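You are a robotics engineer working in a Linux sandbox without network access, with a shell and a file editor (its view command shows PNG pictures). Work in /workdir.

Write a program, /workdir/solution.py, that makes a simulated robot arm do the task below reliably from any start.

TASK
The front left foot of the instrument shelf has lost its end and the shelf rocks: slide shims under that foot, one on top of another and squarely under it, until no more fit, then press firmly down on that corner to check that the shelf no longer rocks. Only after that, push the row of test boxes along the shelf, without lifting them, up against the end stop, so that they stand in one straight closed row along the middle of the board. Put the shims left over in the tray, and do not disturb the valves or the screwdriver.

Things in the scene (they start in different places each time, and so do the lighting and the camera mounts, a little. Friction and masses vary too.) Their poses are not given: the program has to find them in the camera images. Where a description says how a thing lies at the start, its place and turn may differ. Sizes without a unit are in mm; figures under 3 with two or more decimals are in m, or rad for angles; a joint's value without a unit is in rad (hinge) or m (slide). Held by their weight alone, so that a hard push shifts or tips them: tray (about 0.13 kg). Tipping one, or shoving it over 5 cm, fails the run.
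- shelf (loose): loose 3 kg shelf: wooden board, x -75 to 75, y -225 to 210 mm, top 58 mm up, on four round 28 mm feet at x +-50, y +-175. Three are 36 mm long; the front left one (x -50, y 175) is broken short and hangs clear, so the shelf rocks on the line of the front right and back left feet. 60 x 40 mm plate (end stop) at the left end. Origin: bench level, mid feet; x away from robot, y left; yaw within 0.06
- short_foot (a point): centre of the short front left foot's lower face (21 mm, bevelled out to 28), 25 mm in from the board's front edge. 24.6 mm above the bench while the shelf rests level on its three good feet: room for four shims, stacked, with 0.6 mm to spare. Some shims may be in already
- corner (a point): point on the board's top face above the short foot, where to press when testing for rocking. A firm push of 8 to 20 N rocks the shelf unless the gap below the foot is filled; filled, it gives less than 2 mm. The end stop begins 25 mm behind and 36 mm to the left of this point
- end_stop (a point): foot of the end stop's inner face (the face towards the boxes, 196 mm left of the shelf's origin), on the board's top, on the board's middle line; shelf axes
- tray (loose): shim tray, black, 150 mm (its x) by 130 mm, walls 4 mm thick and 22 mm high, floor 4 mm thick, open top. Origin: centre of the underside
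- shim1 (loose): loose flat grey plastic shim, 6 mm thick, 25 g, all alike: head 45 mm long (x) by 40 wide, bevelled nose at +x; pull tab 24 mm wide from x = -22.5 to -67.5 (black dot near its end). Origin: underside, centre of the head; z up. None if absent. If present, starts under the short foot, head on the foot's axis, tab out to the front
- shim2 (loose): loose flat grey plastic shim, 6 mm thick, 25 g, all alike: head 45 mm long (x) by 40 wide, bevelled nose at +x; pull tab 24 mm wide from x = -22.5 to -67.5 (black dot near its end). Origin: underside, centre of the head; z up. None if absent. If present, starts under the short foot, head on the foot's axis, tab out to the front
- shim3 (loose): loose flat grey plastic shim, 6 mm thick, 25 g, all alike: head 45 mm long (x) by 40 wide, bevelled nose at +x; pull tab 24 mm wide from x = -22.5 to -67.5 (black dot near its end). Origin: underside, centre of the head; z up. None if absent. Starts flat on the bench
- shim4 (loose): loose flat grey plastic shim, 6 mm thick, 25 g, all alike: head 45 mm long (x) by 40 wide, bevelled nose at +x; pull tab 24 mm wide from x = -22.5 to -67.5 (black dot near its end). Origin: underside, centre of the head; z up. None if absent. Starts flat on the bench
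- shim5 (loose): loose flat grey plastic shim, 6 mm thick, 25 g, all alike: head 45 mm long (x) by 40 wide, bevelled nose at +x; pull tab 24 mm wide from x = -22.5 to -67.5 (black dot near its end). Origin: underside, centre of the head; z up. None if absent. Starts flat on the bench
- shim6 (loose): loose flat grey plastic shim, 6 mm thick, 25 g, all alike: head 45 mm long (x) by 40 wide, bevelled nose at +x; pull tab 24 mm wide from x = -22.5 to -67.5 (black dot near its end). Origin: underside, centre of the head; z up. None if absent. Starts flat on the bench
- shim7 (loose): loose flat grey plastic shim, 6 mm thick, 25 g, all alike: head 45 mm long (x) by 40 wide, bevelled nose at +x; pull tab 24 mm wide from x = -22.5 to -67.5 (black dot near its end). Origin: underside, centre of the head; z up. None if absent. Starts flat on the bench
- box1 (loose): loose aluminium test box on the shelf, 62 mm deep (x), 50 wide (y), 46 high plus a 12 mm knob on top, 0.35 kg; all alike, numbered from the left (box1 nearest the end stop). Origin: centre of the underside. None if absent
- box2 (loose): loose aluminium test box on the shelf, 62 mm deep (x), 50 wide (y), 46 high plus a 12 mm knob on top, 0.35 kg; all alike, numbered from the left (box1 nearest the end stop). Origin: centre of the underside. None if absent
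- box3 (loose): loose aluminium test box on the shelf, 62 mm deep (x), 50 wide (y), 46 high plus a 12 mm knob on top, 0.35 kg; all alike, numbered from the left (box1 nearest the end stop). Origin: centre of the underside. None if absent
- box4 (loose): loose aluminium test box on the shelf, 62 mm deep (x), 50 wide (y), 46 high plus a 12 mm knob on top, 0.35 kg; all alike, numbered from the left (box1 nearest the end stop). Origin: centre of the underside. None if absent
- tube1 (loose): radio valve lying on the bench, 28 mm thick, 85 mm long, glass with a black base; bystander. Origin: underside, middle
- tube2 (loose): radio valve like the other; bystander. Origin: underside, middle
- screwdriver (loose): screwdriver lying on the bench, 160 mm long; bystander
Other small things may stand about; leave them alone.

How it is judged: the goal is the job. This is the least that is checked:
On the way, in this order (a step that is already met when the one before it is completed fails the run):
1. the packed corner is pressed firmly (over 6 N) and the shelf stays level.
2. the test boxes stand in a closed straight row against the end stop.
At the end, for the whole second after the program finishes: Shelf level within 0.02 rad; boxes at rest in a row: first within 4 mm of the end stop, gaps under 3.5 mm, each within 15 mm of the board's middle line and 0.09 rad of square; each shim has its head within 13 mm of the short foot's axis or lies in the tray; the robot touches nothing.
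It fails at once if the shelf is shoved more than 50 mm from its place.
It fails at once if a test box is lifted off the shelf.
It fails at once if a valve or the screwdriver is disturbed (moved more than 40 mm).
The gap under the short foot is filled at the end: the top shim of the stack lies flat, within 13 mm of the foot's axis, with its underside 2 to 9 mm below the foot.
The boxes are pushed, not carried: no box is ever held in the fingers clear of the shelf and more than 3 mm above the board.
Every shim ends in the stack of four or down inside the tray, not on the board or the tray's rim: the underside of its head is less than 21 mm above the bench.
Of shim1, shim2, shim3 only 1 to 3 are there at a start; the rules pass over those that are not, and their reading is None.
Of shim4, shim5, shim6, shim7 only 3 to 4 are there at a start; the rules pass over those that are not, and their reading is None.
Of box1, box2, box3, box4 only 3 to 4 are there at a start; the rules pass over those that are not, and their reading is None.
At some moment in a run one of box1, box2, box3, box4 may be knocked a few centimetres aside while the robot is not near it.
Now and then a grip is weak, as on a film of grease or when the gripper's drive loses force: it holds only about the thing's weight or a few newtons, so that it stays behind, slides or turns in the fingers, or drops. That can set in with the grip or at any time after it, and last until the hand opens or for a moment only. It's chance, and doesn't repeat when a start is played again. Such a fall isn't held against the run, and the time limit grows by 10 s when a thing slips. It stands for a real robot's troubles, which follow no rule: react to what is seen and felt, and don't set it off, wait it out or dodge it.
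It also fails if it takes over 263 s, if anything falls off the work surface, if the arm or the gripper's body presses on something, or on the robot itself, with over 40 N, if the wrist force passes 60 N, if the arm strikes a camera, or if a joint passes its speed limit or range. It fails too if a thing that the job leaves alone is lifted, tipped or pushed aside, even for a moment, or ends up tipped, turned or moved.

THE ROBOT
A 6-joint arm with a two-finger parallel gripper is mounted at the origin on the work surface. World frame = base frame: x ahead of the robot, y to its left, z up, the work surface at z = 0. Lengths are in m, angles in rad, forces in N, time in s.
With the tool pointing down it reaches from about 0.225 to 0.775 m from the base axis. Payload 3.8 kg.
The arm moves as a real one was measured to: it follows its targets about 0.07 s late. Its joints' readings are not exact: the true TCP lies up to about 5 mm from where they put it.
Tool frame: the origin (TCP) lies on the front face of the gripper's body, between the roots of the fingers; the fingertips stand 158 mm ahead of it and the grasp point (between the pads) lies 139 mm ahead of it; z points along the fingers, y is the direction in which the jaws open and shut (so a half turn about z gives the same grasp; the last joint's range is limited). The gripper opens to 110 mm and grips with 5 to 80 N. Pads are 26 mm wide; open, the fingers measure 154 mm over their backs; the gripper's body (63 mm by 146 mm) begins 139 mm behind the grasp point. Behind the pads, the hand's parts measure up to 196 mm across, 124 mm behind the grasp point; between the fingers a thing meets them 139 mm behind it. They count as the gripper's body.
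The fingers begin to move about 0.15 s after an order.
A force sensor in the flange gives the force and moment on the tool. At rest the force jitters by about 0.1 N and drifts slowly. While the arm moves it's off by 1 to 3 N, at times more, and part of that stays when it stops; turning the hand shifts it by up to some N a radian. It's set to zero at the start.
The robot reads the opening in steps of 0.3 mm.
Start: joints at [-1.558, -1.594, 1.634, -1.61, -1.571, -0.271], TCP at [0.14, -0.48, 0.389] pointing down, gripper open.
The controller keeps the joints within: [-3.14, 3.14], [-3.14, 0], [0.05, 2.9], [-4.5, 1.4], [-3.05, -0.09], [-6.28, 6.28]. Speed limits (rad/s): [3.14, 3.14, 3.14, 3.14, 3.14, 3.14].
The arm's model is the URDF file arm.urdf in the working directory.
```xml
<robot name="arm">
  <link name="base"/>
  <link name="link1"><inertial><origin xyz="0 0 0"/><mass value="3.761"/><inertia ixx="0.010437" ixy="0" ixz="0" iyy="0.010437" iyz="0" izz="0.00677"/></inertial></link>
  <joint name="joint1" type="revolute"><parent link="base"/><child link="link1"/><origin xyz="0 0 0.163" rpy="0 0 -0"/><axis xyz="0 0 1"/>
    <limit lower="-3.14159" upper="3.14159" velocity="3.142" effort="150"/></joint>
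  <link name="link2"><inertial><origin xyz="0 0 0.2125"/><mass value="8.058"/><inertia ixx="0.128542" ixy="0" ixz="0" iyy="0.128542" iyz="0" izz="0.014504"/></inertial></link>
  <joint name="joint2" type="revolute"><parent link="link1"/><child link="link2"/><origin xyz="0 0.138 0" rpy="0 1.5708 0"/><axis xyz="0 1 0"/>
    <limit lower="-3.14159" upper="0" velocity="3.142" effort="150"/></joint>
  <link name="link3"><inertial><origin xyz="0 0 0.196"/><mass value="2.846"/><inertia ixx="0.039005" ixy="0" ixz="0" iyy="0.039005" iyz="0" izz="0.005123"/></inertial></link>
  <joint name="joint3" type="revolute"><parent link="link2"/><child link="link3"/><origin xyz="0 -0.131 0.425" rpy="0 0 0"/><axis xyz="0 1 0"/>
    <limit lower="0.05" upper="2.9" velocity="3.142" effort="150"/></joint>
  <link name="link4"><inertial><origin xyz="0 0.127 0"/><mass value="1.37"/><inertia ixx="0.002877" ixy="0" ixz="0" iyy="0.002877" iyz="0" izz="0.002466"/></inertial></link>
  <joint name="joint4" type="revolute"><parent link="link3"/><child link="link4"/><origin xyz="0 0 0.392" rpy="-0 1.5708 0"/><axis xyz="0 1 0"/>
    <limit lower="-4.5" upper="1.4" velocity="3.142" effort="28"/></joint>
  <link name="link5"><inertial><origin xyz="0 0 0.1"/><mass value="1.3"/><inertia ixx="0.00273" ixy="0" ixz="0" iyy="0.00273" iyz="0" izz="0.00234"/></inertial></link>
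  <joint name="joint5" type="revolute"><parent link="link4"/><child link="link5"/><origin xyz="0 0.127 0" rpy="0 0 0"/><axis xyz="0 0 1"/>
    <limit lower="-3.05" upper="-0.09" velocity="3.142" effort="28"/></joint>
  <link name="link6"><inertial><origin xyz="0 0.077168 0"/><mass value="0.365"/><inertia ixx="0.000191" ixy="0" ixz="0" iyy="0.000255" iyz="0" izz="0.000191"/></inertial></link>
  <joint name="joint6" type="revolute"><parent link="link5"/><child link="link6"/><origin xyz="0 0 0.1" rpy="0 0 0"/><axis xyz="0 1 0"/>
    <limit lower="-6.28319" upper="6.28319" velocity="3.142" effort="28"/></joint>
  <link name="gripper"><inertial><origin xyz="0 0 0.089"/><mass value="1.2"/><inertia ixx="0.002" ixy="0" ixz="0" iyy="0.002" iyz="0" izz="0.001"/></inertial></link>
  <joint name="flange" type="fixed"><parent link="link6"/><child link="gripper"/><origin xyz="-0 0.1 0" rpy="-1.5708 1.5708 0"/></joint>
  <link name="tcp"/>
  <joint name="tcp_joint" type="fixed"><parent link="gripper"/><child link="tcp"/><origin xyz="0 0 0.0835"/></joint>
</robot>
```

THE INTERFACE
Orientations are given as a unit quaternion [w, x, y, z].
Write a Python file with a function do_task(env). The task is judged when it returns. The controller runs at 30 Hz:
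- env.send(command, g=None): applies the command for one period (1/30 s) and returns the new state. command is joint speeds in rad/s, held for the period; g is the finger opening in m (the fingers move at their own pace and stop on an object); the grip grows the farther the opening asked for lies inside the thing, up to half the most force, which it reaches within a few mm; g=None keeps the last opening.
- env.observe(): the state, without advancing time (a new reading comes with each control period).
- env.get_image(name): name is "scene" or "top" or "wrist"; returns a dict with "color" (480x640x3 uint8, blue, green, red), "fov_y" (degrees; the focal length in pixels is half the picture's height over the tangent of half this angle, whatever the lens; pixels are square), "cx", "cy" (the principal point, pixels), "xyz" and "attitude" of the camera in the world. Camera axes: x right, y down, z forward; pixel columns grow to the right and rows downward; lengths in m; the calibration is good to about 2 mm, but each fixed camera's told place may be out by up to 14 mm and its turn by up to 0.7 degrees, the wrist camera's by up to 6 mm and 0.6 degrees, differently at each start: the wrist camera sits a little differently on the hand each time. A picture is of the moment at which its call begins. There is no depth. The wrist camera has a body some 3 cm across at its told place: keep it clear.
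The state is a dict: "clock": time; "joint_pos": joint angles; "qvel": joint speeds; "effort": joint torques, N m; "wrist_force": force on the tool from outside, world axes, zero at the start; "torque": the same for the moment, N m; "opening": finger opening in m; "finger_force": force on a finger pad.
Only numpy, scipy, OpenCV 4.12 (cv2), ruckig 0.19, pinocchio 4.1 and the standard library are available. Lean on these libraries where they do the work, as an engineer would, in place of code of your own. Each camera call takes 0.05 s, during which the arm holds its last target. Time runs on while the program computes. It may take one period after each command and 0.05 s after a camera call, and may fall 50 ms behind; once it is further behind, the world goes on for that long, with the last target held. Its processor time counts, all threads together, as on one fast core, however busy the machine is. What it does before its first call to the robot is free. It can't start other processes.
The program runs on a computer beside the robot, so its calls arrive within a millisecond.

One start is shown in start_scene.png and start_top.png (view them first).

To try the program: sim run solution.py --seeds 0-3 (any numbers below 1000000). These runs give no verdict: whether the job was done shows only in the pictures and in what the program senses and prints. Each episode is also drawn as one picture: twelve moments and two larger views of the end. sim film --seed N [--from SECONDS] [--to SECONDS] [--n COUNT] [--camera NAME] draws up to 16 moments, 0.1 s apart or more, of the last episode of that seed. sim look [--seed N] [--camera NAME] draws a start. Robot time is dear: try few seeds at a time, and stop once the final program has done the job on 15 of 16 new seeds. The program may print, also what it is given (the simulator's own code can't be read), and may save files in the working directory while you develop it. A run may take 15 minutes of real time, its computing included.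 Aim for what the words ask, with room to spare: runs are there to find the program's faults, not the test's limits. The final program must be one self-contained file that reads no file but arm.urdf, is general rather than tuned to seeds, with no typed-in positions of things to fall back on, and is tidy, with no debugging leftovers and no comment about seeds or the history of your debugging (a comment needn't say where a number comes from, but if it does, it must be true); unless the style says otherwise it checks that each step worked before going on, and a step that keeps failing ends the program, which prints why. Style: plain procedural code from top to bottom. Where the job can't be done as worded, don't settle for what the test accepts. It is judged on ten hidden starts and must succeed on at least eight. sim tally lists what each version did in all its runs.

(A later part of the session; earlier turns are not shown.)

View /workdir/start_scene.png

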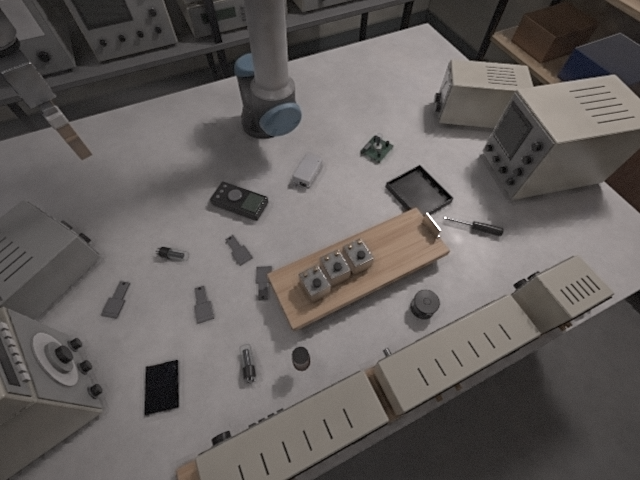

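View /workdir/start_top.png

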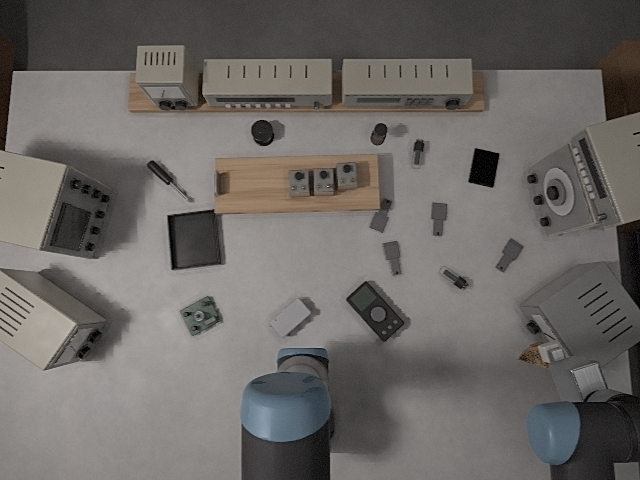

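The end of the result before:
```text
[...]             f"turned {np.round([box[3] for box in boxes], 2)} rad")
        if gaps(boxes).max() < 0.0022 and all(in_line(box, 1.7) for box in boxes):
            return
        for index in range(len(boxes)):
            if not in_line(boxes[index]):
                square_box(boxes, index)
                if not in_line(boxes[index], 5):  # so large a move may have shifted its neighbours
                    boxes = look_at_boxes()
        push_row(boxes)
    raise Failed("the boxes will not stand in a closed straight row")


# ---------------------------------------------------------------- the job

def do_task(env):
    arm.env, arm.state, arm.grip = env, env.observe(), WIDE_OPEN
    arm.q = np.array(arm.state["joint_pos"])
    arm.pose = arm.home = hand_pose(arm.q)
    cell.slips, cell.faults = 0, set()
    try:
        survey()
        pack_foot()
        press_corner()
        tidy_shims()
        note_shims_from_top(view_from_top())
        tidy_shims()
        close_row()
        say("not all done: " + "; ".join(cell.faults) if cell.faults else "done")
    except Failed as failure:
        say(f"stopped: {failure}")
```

```bash
cd /workdir && sim film --seed 206 --from 55 --to 64 --n 16 --camera top; sim tally | tail -30
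```

```text
picture: /workdir/pics/part_0_206.png
version 1, ex1.py: 1 runs, on seeds 0; peak wrist force 2 N, highest fall 0 mm, largest shift of a thing to be left alone 0 mm
version 2, ex2.py: 5 runs, on seeds 8,14,19,23,30; peak wrist force 3 N, highest fall 0 mm, largest shift of a thing to be left alone 0 mm
version 3, ex3.py: 1 runs, on seeds 2; peak wrist force 19 N, highest fall 3 mm, largest shift of a thing to be left alone 0 mm
version 4, ex4.py: 1 runs, on seeds 2; peak wrist force 6 N, highest fall 0 mm, largest shift of a thing to be left alone 0 mm
version 5, dev.py: 2 runs, on seeds 1-2; peak wrist force 32 N, highest fall 33 mm, largest shift of a thing to be left alone 0 mm
version 6, dev.py: 4 runs, on seeds 1-2,28,30; peak wrist force 14 N, highest fall 2 mm, largest shift of a thing to be left alone 0 mm
version 7, dev.py: 4 runs, on seeds 11,21,28,30; peak wrist force 14 N, highest fall 0 mm, largest shift of a thing to be left alone 0 mm
version 8, inj1.py: 1 runs, on seeds 5; peak wrist force 12 N, highest fall 33 mm, largest shift of a thing to be left alone 0 mm
version 9, inj2.py: 1 runs, on seeds 12; peak wrist force 13 N, highest fall 27 mm, largest shift of a thing to be left alone 0 mm
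version 10, inj1.py: 1 runs, on seeds 16; peak wrist force 13 N, highest fall 0 mm, largest shift of a thing to be left alone 0 mm
version 11, dev.py: 6 runs, on seeds 100-105; peak wrist force 13 N, highest fall 0 mm, largest shift of a thing to be left alone 0 mm
version 12, solution.py as it stands: 8 runs, on seeds 200-207; peak wrist force 14 N, highest fall 15 mm, largest shift of a thing to be left alone 2 mm
```

View /workdir/pics/part_0_206.png

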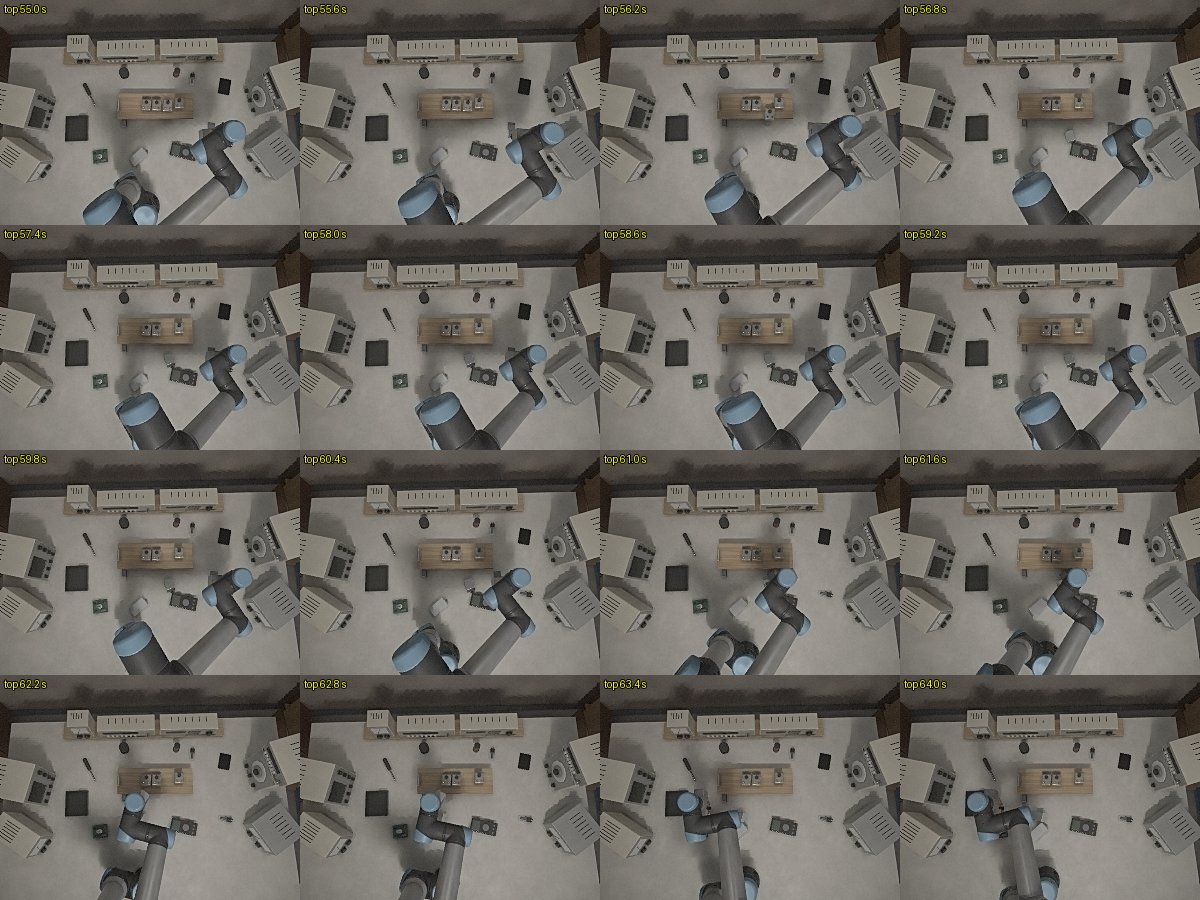

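```bash
cd /workdir && sim look --seed 206 --camera scene; sim look --seed 206 --camera top; python3 -c "
import cv2,numpy as np
ims=[cv2.imread(f'pics/film_35_{s}.png')[675:] for s in (200,201,202,203,204,205,207)]
ims=[cv2.resize(i,None,fx=0.75,fy=0.75,interpolation=cv2.INTER_AREA) for i in ims]
ims.append(ims[0]*0)
cv2.imwrite('m.png',np.vstack([np.hstack(ims[i:i+2]) for i in range(0,8,2)]))
"; ls -t pics | head -4
```

View /workdir/m.png

```text
picture: /workdir/pics/look_36.png
picture: /workdir/pics/look_37.png
look_37.png
look_36.png
part_0_206.png
film_35_207.png
```

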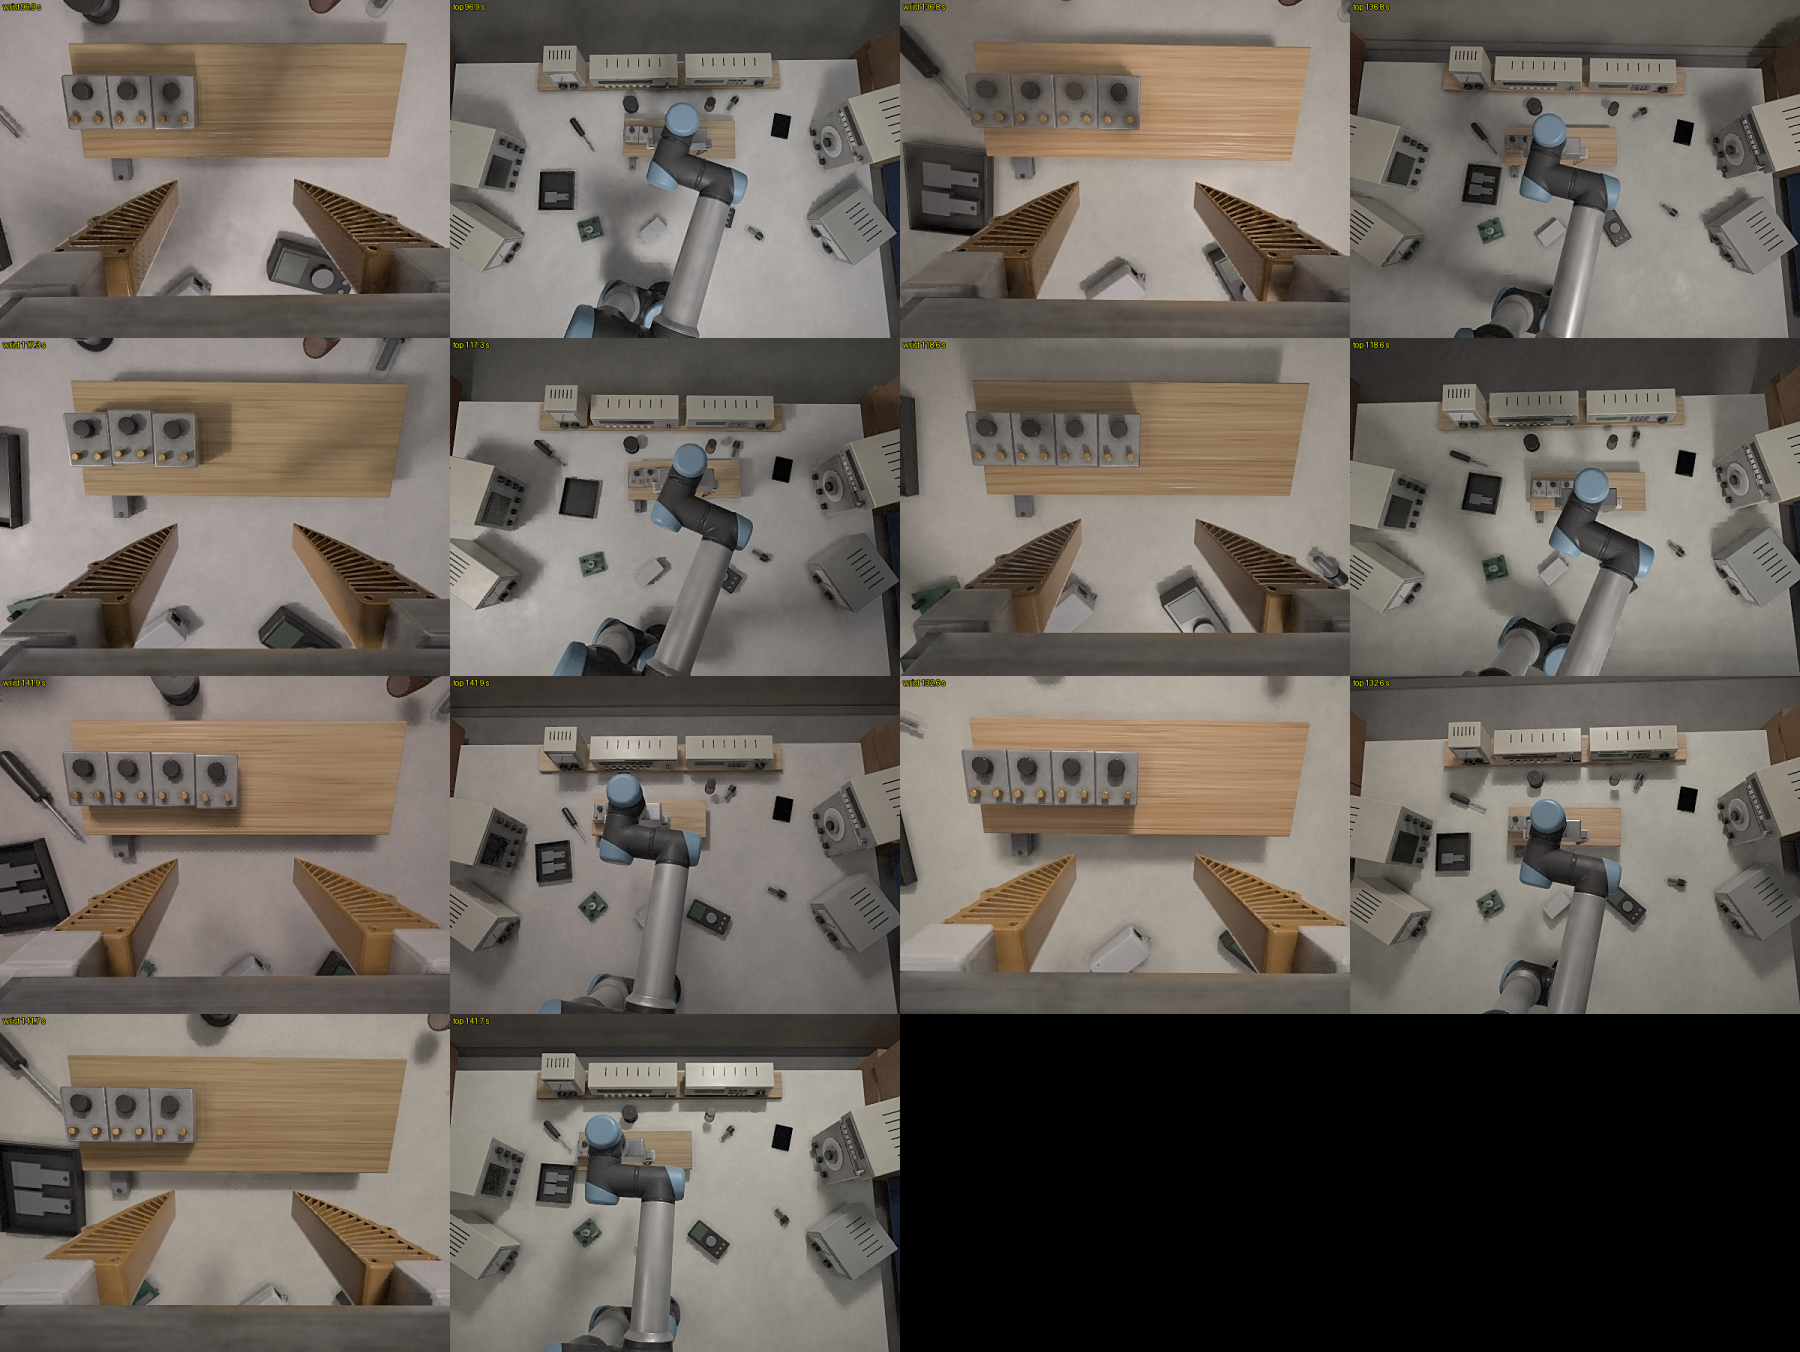

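```bash
cd /workdir && ls data | head -60; ls pics | wc -l; sim look --seed 23 --camera scene; sim look --seed 23 --camera top; cat ex2.py | head -60
```

```text
ex1.pkl
rec_2870_-343.pkl
rec_2937_-452.pkl
rec_2961_-597.pkl
rec_2995_-591.pkl
rec_3006_-262.pkl
rec_3011_-250.pkl
rec_3018_-437.pkl
rec_3036_-544.pkl
rec_3054_-211.pkl
rec_3065_-293.pkl
rec_3092_-414.pkl
rec_3185_-671.pkl
rec_3186_-385.pkl
rec_3224_-393.pkl
rec_3227_-200.pkl
s14.pkl
s19.pkl
s23.pkl
s30.pkl
s8.pkl
73
picture: /workdir/pics/look_38.png
picture: /workdir/pics/look_39.png
import numpy as np, cv2, pinocchio as pin, pickle, time
from ruckig import Ruckig, InputParameter, Trajectory
from scipy.spatial.transform import Rotation as Rot
DT=1/30
MODEL=pin.buildModelFromUrdf('arm.urdf'); DATA=MODEL.createData(); TCP=MODEL.getFrameId('tcp')
TIP=0.158
class S: pass
def fk(q):
    pin.framesForwardKinematics(MODEL,DATA,np.asarray(q,float)); M=DATA.oMf[TCP]
    return M.translation+TIP*M.rotation[:,2], M.rotation.copy()
def ik(p,R,q):
    q=q.copy(); T=pin.SE3(R,p-TIP*R[:,2])
    for _ in range(30):
        J=pin.computeFrameJacobian(MODEL,DATA,q,TCP); pin.framesForwardKinematics(MODEL,DATA,q)
        e=pin.log(DATA.oMf[TCP].actInv(T)).vector
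        if np.abs(e).max()<1e-6: break
        q+=np.linalg.solve(J,e)
    return q
def down(yaw):
    c,s=np.cos(yaw),np.sin(yaw)
    return np.array([[c,s,0],[s,-c,0],[0,0,-1.]])
def step(env,q,g=None):
    S.st=env.send((q-S.q)/DT,g); S.q=q
def move(env,p,R,v=0.35,a=1.0,g=None):
    p0,R0=fk(S.q); rv=Rot.from_matrix(R@R0.T).as_rotvec(); p=np.array(p,float)
    L=max(np.linalg.norm(p-p0),np.linalg.norm(rv)*v/1.5,1e-5)
    i=InputParameter(1); i.current_position=[0];i.target_position=[L];i.max_velocity=[v];i.max_acceleration=[a];i.max_jerk=[8*a]
    t=Trajectory(1); Ruckig(1).calculate(i,t)
    for k in range(1,int(t.duration/DT)+2):
        s=t.at_time(min(k*DT,t.duration))[0][0]/L
        step(env,ik(p0+s*(p-p0),Rot.from_rotvec(s*rv).as_matrix()@R0,S.q),g)
def wait(env,t,g=None):
    for _ in range(int(t/DT)): step(env,S.q,g)
def hand(h,tilt=0):
    return Rot.from_euler('z',h).as_matrix()@Rot.from_euler('y',-tilt).as_matrix()@down(np.pi)
def do_task(env):
    S.st=env.observe(); S.q=np.array(S.st['joint_pos'])
    rec=[]
    def snap(n):
        if n=='wrist': wait(env,.25)
        im=env.get_image(n); im=dict(im); im['q']=np.array(env.observe()['joint_pos']); im['name']=n; im['open']=env.observe()['opening']; rec.append(im); return im
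    im=snap('top');snap('scene')
    c=cv2.GaussianBlur(im['color'],(3,3),0).astype(float); w=(c[...,2]-c[...,0])/(c.sum(2)+20)
    n,l,st,ce=cv2.connectedComponentsWithStats((w>0.09).astype(np.uint8))
    k=1+np.argmax(np.where(st[1:,2]<220,st[1:,4],0)); v,u=np.nonzero(l==k)
    f=240/np.tan(np.radians(im['fov_y'])/2); Rc=Rot.from_quat(np.roll(im['attitude'],-1)).as_matrix()
    d=np.c_[(u-im['cx'])/f,(v-im['cy'])/f,np.ones(len(u))]@Rc.T; P=im['xyz']+d*((0.058-im['xyz'][2])/d[:,2])[:,None]
    r=cv2.minAreaRect(P[:,:2].astype(np.float32)*1000); print(r); x,y=np.array(r[0])/1000
    V=dict(v=0.6,a=1.5)
    move(env,[x-0.09,y-0.33,0.22],hand(0),**V); snap('wrist')
    move(env,[x-0.04,y,0.22],hand(-1.57),**V); snap('wrist')
    for h in (0,1.57,3.14):
        move(env,[x-0.04,y,0.22],hand(h),**V); snap('wrist')
    move(env,[x-0.04,y+0.1,0.2],hand(1.57),**V); snap('wrist')
    move(env,[x-0.15,y+0.18,0.1],hand(0),**V); snap('wrist')
    move(env,[x-0.07,y-0.04,0.14],hand(0),**V); snap('wrist')
    move(env,[x-0.15,y-0.12,0.10],hand(0,0.5),**V); snap('wrist')
    move(env,[x-0.11,y-0.35,0.07],hand(0),**V); snap('wrist')
    pickle.dump(rec,open('data/ex2_%d_%d.pkl'%(x*1000,y*1000),'wb'))
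```

```bash
cd /workdir && python3 -c "
import pickle,cv2,numpy as np
r=pickle.load(open('data/s23.pkl','rb'))
ims=[r[i]['color'] for i in (0,1,2,9,10,11)]
cv2.imwrite('m.png',np.vstack([np.hstack(ims[:3]),np.hstack(ims[3:])]))
"
```

View /workdir/m.png

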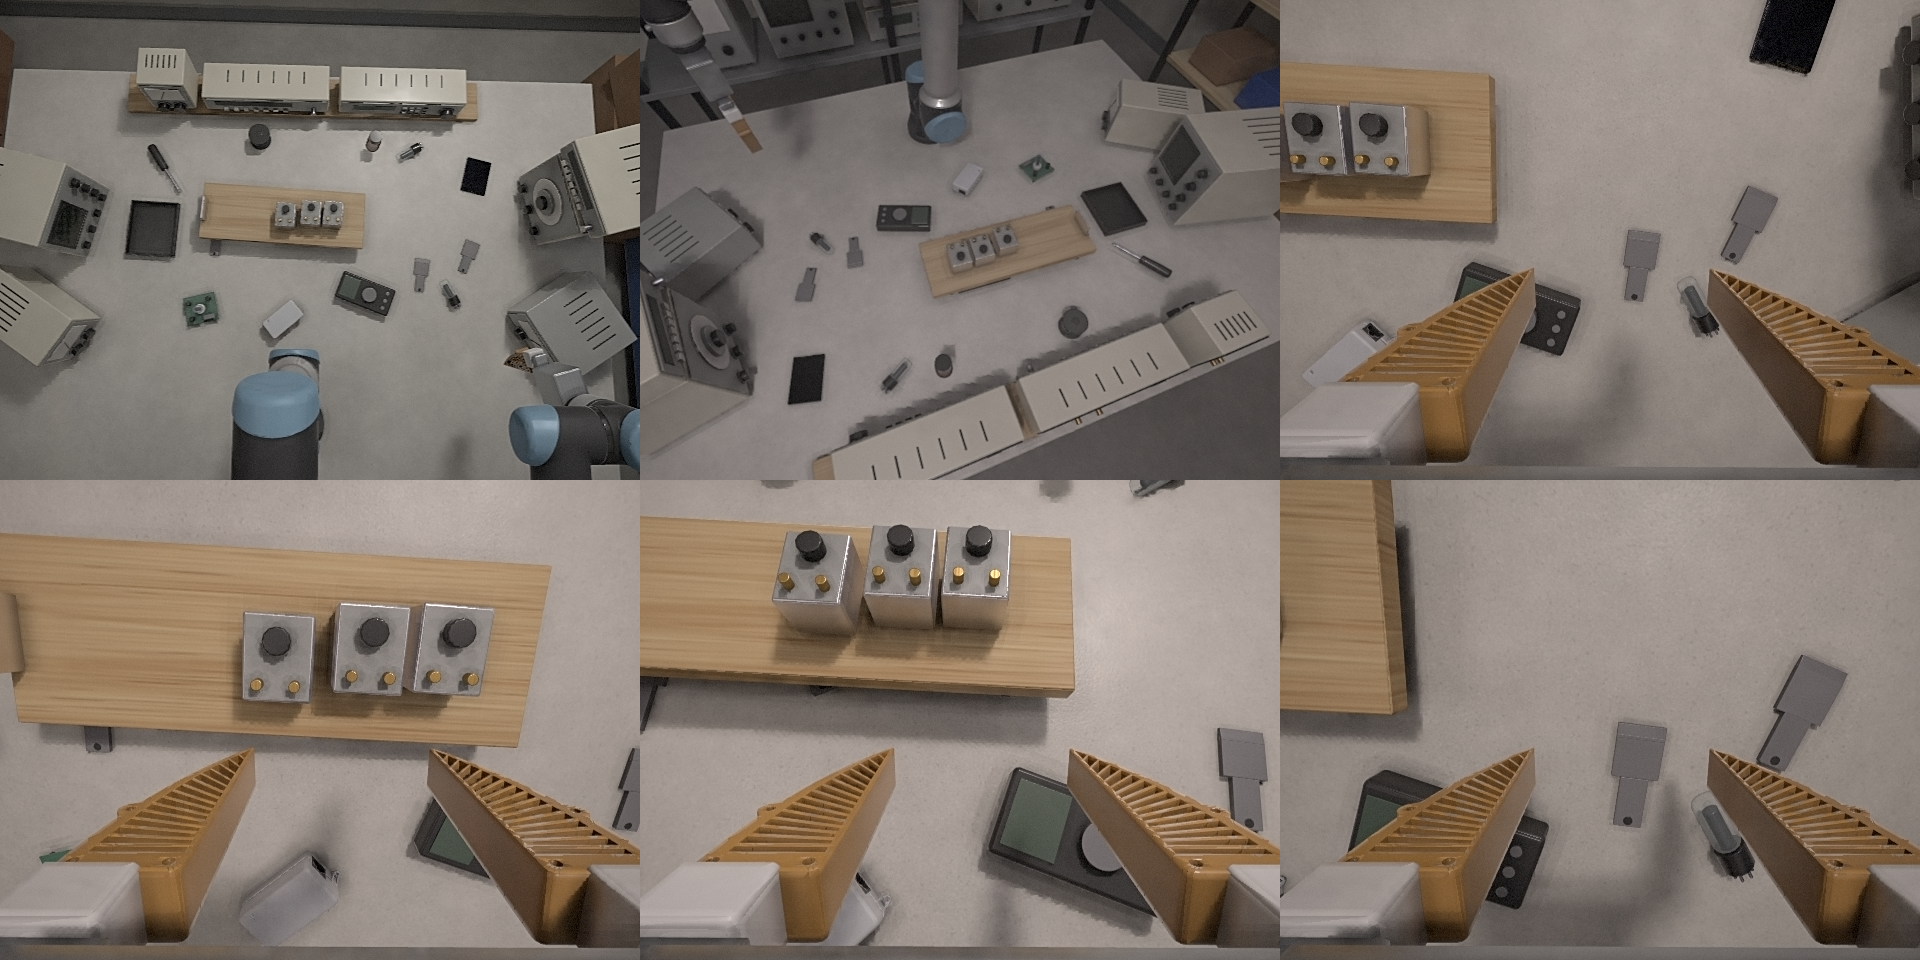

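```bash
cd /workdir && sim run solution.py --seeds 208-211 2>&1 | cut -c1-200
```

```text
seed 208: ran (120.56 s, 2.59 s of it while the program computed)
  peaks (forces smoothed over 0.04 s; joint_speed as a share of its limit): {'wrist_N': 12.13, 'joint_speed': 0.76}
  printed:
    [  6.8 s] found the shelf, the tray, 3 boxes and 4 loose shims
    [ 16.3 s] shims under the foot at the start: 1
    [ 32.4 s] shim 2 is in, 1.2 mm from the foot's axis, turned -0.01 rad
    [ 49.8 s] shim 3 is in, 0.8 mm from the foot's axis, turned 0.00 rad
    [ 67.3 s] shim 4 is in, 1.9 mm from the foot's axis, turned -0.02 rad
    [ 67.3 s] the stack is 4 shims high and no more fit
    [ 72.4 s] pressed the corner with 11.5 N: it gave 1.3 mm
    [ 92.0 s] a spare shim is in the tray
    [ 96.9 s] boxes: gaps [171.3  26.8  18.2] mm, off the middle line [-43.8   5.3   2.4] mm, turned [ 0.02  0.03 -0.03] rad
    [119.1 s] boxes: gaps [-0.   0.5  0.4] mm, off the middle line [1.1 0.2 2. ] mm, turned [-0.01  0.01 -0.01] rad
    [119.1 s] done
seed 209: ran (133.82 s, 2.83 s of it while the program computed)
  peaks (forces smoothed over 0.04 s; joint_speed as a share of its limit): {'wrist_N': 12.39, 'joint_speed': 0.76}
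  printed:
    [  6.7 s] found the shelf, the tray, 3 boxes and 5 loose shims
    [ 15.8 s] shims under the foot at the start: 2
    [ 31.0 s] shim 3 is in, 1.1 mm from the foot's axis, turned 0.01 rad
    [ 49.4 s] shim 4 is in, 2.0 mm from the foot's axis, turned 0.03 rad
    [ 49.4 s] the stack is 4 shims high and no more fit
    [ 54.5 s] pressed the corner with 11.5 N: it gave 1.3 mm
    [ 71.7 s] a spare shim is in the tray
    [ 88.1 s] a spare shim is in the tray
    [104.8 s] a spare shim is in the tray
    [109.4 s] boxes: gaps [188.9  12.6   9. ] mm, off the middle line [ 4.   5.4 -7.2] mm, turned [-0.08  0.04  0.  ] rad
    [132.4 s] boxes: gaps [-1.1  0.2  0.3] mm, off the middle line [1.5 0.6 0.5] mm, turned [0.01 0.   0.  ] rad
    [132.4 s] done
seed 210: ran (104.47 s, 2.23 s of it while the program computed)
  peaks (forces smoothed over 0.04 s; joint_speed as a share of its limit): {'wrist_N': 11.87, 'joint_speed': 0.76}
  printed:
    [  6.8 s] found the shelf, the tray, 3 boxes and 3 loose shims
    [ 16.0 s] shims under the foot at the start: 1
    [ 31.9 s] shim 2 is in, 2.4 mm from the foot's axis, turned 0.04 rad
    [ 51.2 s] shim 3 is in, 1.0 mm from the foot's axis, turned -0.02 rad
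    [ 69.8 s] shim 4 is in, 2.5 mm from the foot's axis, turned 0.03 rad
    [ 69.8 s] the stack is 4 shims high and no more fit
    [ 74.9 s] pressed the corner with 11.6 N: it gave 1.2 mm
    [ 79.7 s] boxes: gaps [129.4   8.4  79.4] mm, off the middle line [-5.   2.  -5.2] mm, turned [ 0.02  0.09 -0.06] rad
    [103.0 s] boxes: gaps [-0.4  0.9  0.8] mm, off the middle line [1.5 0.5 0.5] mm, turned [-0.02  0.03  0.01] rad
    [103.0 s] done
seed 211: ran (124.0 s, 2.25 s of it while the program computed)
  peaks (forces smoothed over 0.04 s; joint_speed as a share of its limit): {'wrist_N': 12.89, 'joint_speed': 0.76}
  printed:
    [  6.6 s] found the shelf, the tray, 4 boxes and 4 loose shims
    [ 16.3 s] shims under the foot at the start: 0
    [ 32.1 s] shim 1 is in, 1.4 mm from the foot's axis, turned 0.02 rad
    [ 51.0 s] shim 2 is in, 0.9 mm from the foot's axis, turned 0.01 rad
    [ 68.5 s] shim 3 is in, 1.1 mm from the foot's axis, turned 0.01 rad
    [ 87.3 s] shim 4 is in, 1.3 mm from the foot's axis, turned 0.01 rad
    [ 87.3 s] the stack is 4 shims high and no more fit
    [ 92.4 s] pressed the corner with 11.6 N: it gave 1.3 mm
    [ 96.9 s] boxes: gaps [123.4  14.7   6.4  -0.3] mm, off the middle line [ 6.7 -1.  -5.5 -7.4] mm, turned [ 0.08 -0.04 -0.03 -0.03] rad
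    [122.6 s] boxes: gaps [-0.1  0.4  1.6 -0.7] mm, off the middle line [ 0.8  0.8  0.5 -0.1] mm, turned [-0.01  0.    0.    0.01] rad
    [122.6 s] done
seed 208 drawn, picture: /workdir/pics/film_39_208.png
seed 209 drawn, picture: /workdir/pics/film_39_209.png
seed 210 drawn, picture: /workdir/pics/film_39_210.png
seed 211 drawn, picture: /workdir/pics/film_39_211.png
4 run
```

```bash
cd /workdir && sim run solution.py --seeds 212-215 2>&1 | cut -c1-200
```

```text
seed 212: ran (112.27 s, 2.62 s of it while the program computed)
  peaks (forces smoothed over 0.04 s; joint_speed as a share of its limit): {'wrist_N': 11.99, 'joint_speed': 0.76}
  printed:
    [  6.5 s] found the shelf, the tray, 3 boxes and 4 loose shims
    [ 15.9 s] shims under the foot at the start: 1
    [ 31.2 s] shim 2 is in, 1.9 mm from the foot's axis, turned 0.01 rad
    [ 48.2 s] shim 3 is in, 1.3 mm from the foot's axis, turned 0.01 rad
    [ 66.0 s] shim 4 is in, 1.2 mm from the foot's axis, turned 0.01 rad
    [ 66.0 s] the stack is 4 shims high and no more fit
    [ 71.1 s] pressed the corner with 11.6 N: it gave 1.2 mm
    [ 91.5 s] a spare shim is in the tray
    [ 96.1 s] boxes: gaps [125.8  75.7  12.7] mm, off the middle line [ 0.8 -1.9  6.4] mm, turned [-0.01  0.02 -0.06] rad
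    [110.8 s] boxes: gaps [-0.8  0.5  0.6] mm, off the middle line [ 0.7 -1.4  1.1] mm, turned [0.01 0.01 0.01] rad
    [110.8 s] done
seed 213: ran (139.28 s, 2.67 s of it while the program computed)
  peaks (forces smoothed over 0.04 s; joint_speed as a share of its limit): {'wrist_N': 11.29, 'joint_speed': 0.76}
  printed:
    [  6.8 s] found the shelf, the tray, 3 boxes and 5 loose shims
    [ 16.2 s] shims under the foot at the start: 1
    [ 32.1 s] shim 2 is in, 1.6 mm from the foot's axis, turned 0.02 rad
    [ 51.8 s] shim 3 is in, 2.7 mm from the foot's axis, turned 0.04 rad
    [ 69.9 s] shim 4 is in, 1.7 mm from the foot's axis, turned 0.03 rad
    [ 69.9 s] the stack is 4 shims high and no more fit
    [ 74.9 s] pressed the corner with 11.6 N: it gave 1.2 mm
    [ 95.1 s] a spare shim is in the tray
    [113.9 s] a spare shim is in the tray
    [118.9 s] boxes: gaps [187.8  14.5  12.1] mm, off the middle line [-1.8 -7.  -7.5] mm, turned [-0.03  0.    0.05] rad
    [137.8 s] boxes: gaps [-0.1  0.5  0.6] mm, off the middle line [-1.1  2.   0.9] mm, turned [ 0.03  0.   -0.01] rad
    [137.8 s] done
seed 214: ran (72.35 s, 2.28 s of it while the program computed)
  peaks (forces smoothed over 0.04 s; joint_speed as a share of its limit): {'wrist_N': 6.94, 'joint_speed': 0.76}
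  printed:
    [  6.6 s] found the shelf, the tray, 4 boxes and 3 loose shims
    [ 16.3 s] shims under the foot at the start: 0
    [ 32.4 s] shim 1 is in, 1.0 mm from the foot's axis, turned -0.02 rad
    [ 51.4 s] shim 2 is in, 1.4 mm from the foot's axis, turned 0.01 rad
    [ 68.2 s] shim 3 is in, 2.1 mm from the foot's axis, turned 0.03 rad
    [ 70.6 s] stopped: no more shims are to be seen, and the stack is only 3 high
seed 215: ran (123.36 s, 2.73 s of it while the program computed)
  peaks (forces smoothed over 0.04 s; joint_speed as a share of its limit): {'wrist_N': 13.29, 'joint_speed': 0.76}
  printed:
    [  6.5 s] found the shelf, the tray, 3 boxes and 4 loose shims
    [ 15.6 s] shims under the foot at the start: 1
    [ 31.2 s] shim 2 is in, 0.6 mm from the foot's axis, turned 0.01 rad
    [ 47.9 s] shim 3 is in, 1.0 mm from the foot's axis, turned -0.01 rad
    [ 64.5 s] shim 4 is in, 2.3 mm from the foot's axis, turned -0.04 rad
    [ 64.5 s] the stack is 4 shims high and no more fit
    [ 69.6 s] pressed the corner with 11.7 N: it gave 1.3 mm
    [ 73.2 s] a shim's tab is too near the board to grip: dragging the shim out
    [ 96.4 s] a spare shim is in the tray
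    [101.0 s] boxes: gaps [181.5  19.8  12.1] mm, off the middle line [16.2  1.4  8.9] mm, turned [ 0.07  0.02 -0.03] rad
    [121.9 s] boxes: gaps [-0.8  0.3  1.5] mm, off the middle line [1.8 2.7 1.1] mm, turned [-0.01  0.    0.  ] rad
    [121.9 s] done
seed 212 drawn, picture: /workdir/pics/film_43_212.png
seed 213 drawn, picture: /workdir/pics/film_43_213.png
seed 214 drawn, picture: /workdir/pics/film_43_214.png
seed 215 drawn, picture: /workdir/pics/film_43_215.png
4 run
```

View /workdir/pics/film_43_214.png

```bash
cd /workdir && sim look --seed 214 --camera top; sim look --seed 214 --camera scene; sim film --seed 214 --from 1 --to 7 --n 16 --camera wrist; ls -t pics | head -3
```

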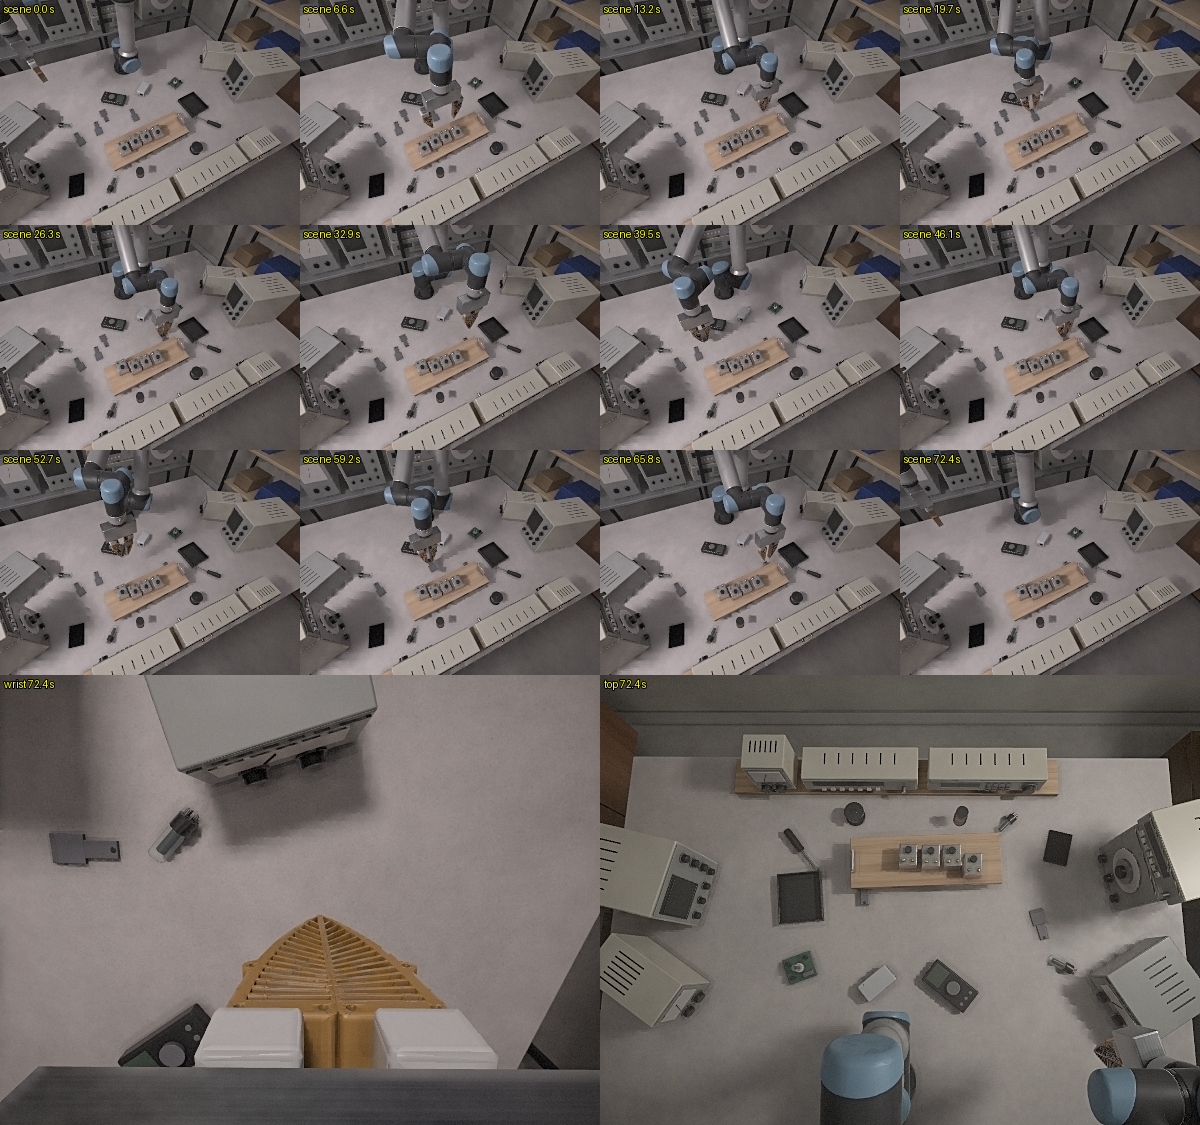

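```text
picture: /workdir/pics/look_40.png
picture: /workdir/pics/look_41.png
picture: /workdir/pics/part_1_214.png
part_1_214.png
look_41.png
look_40.png
```

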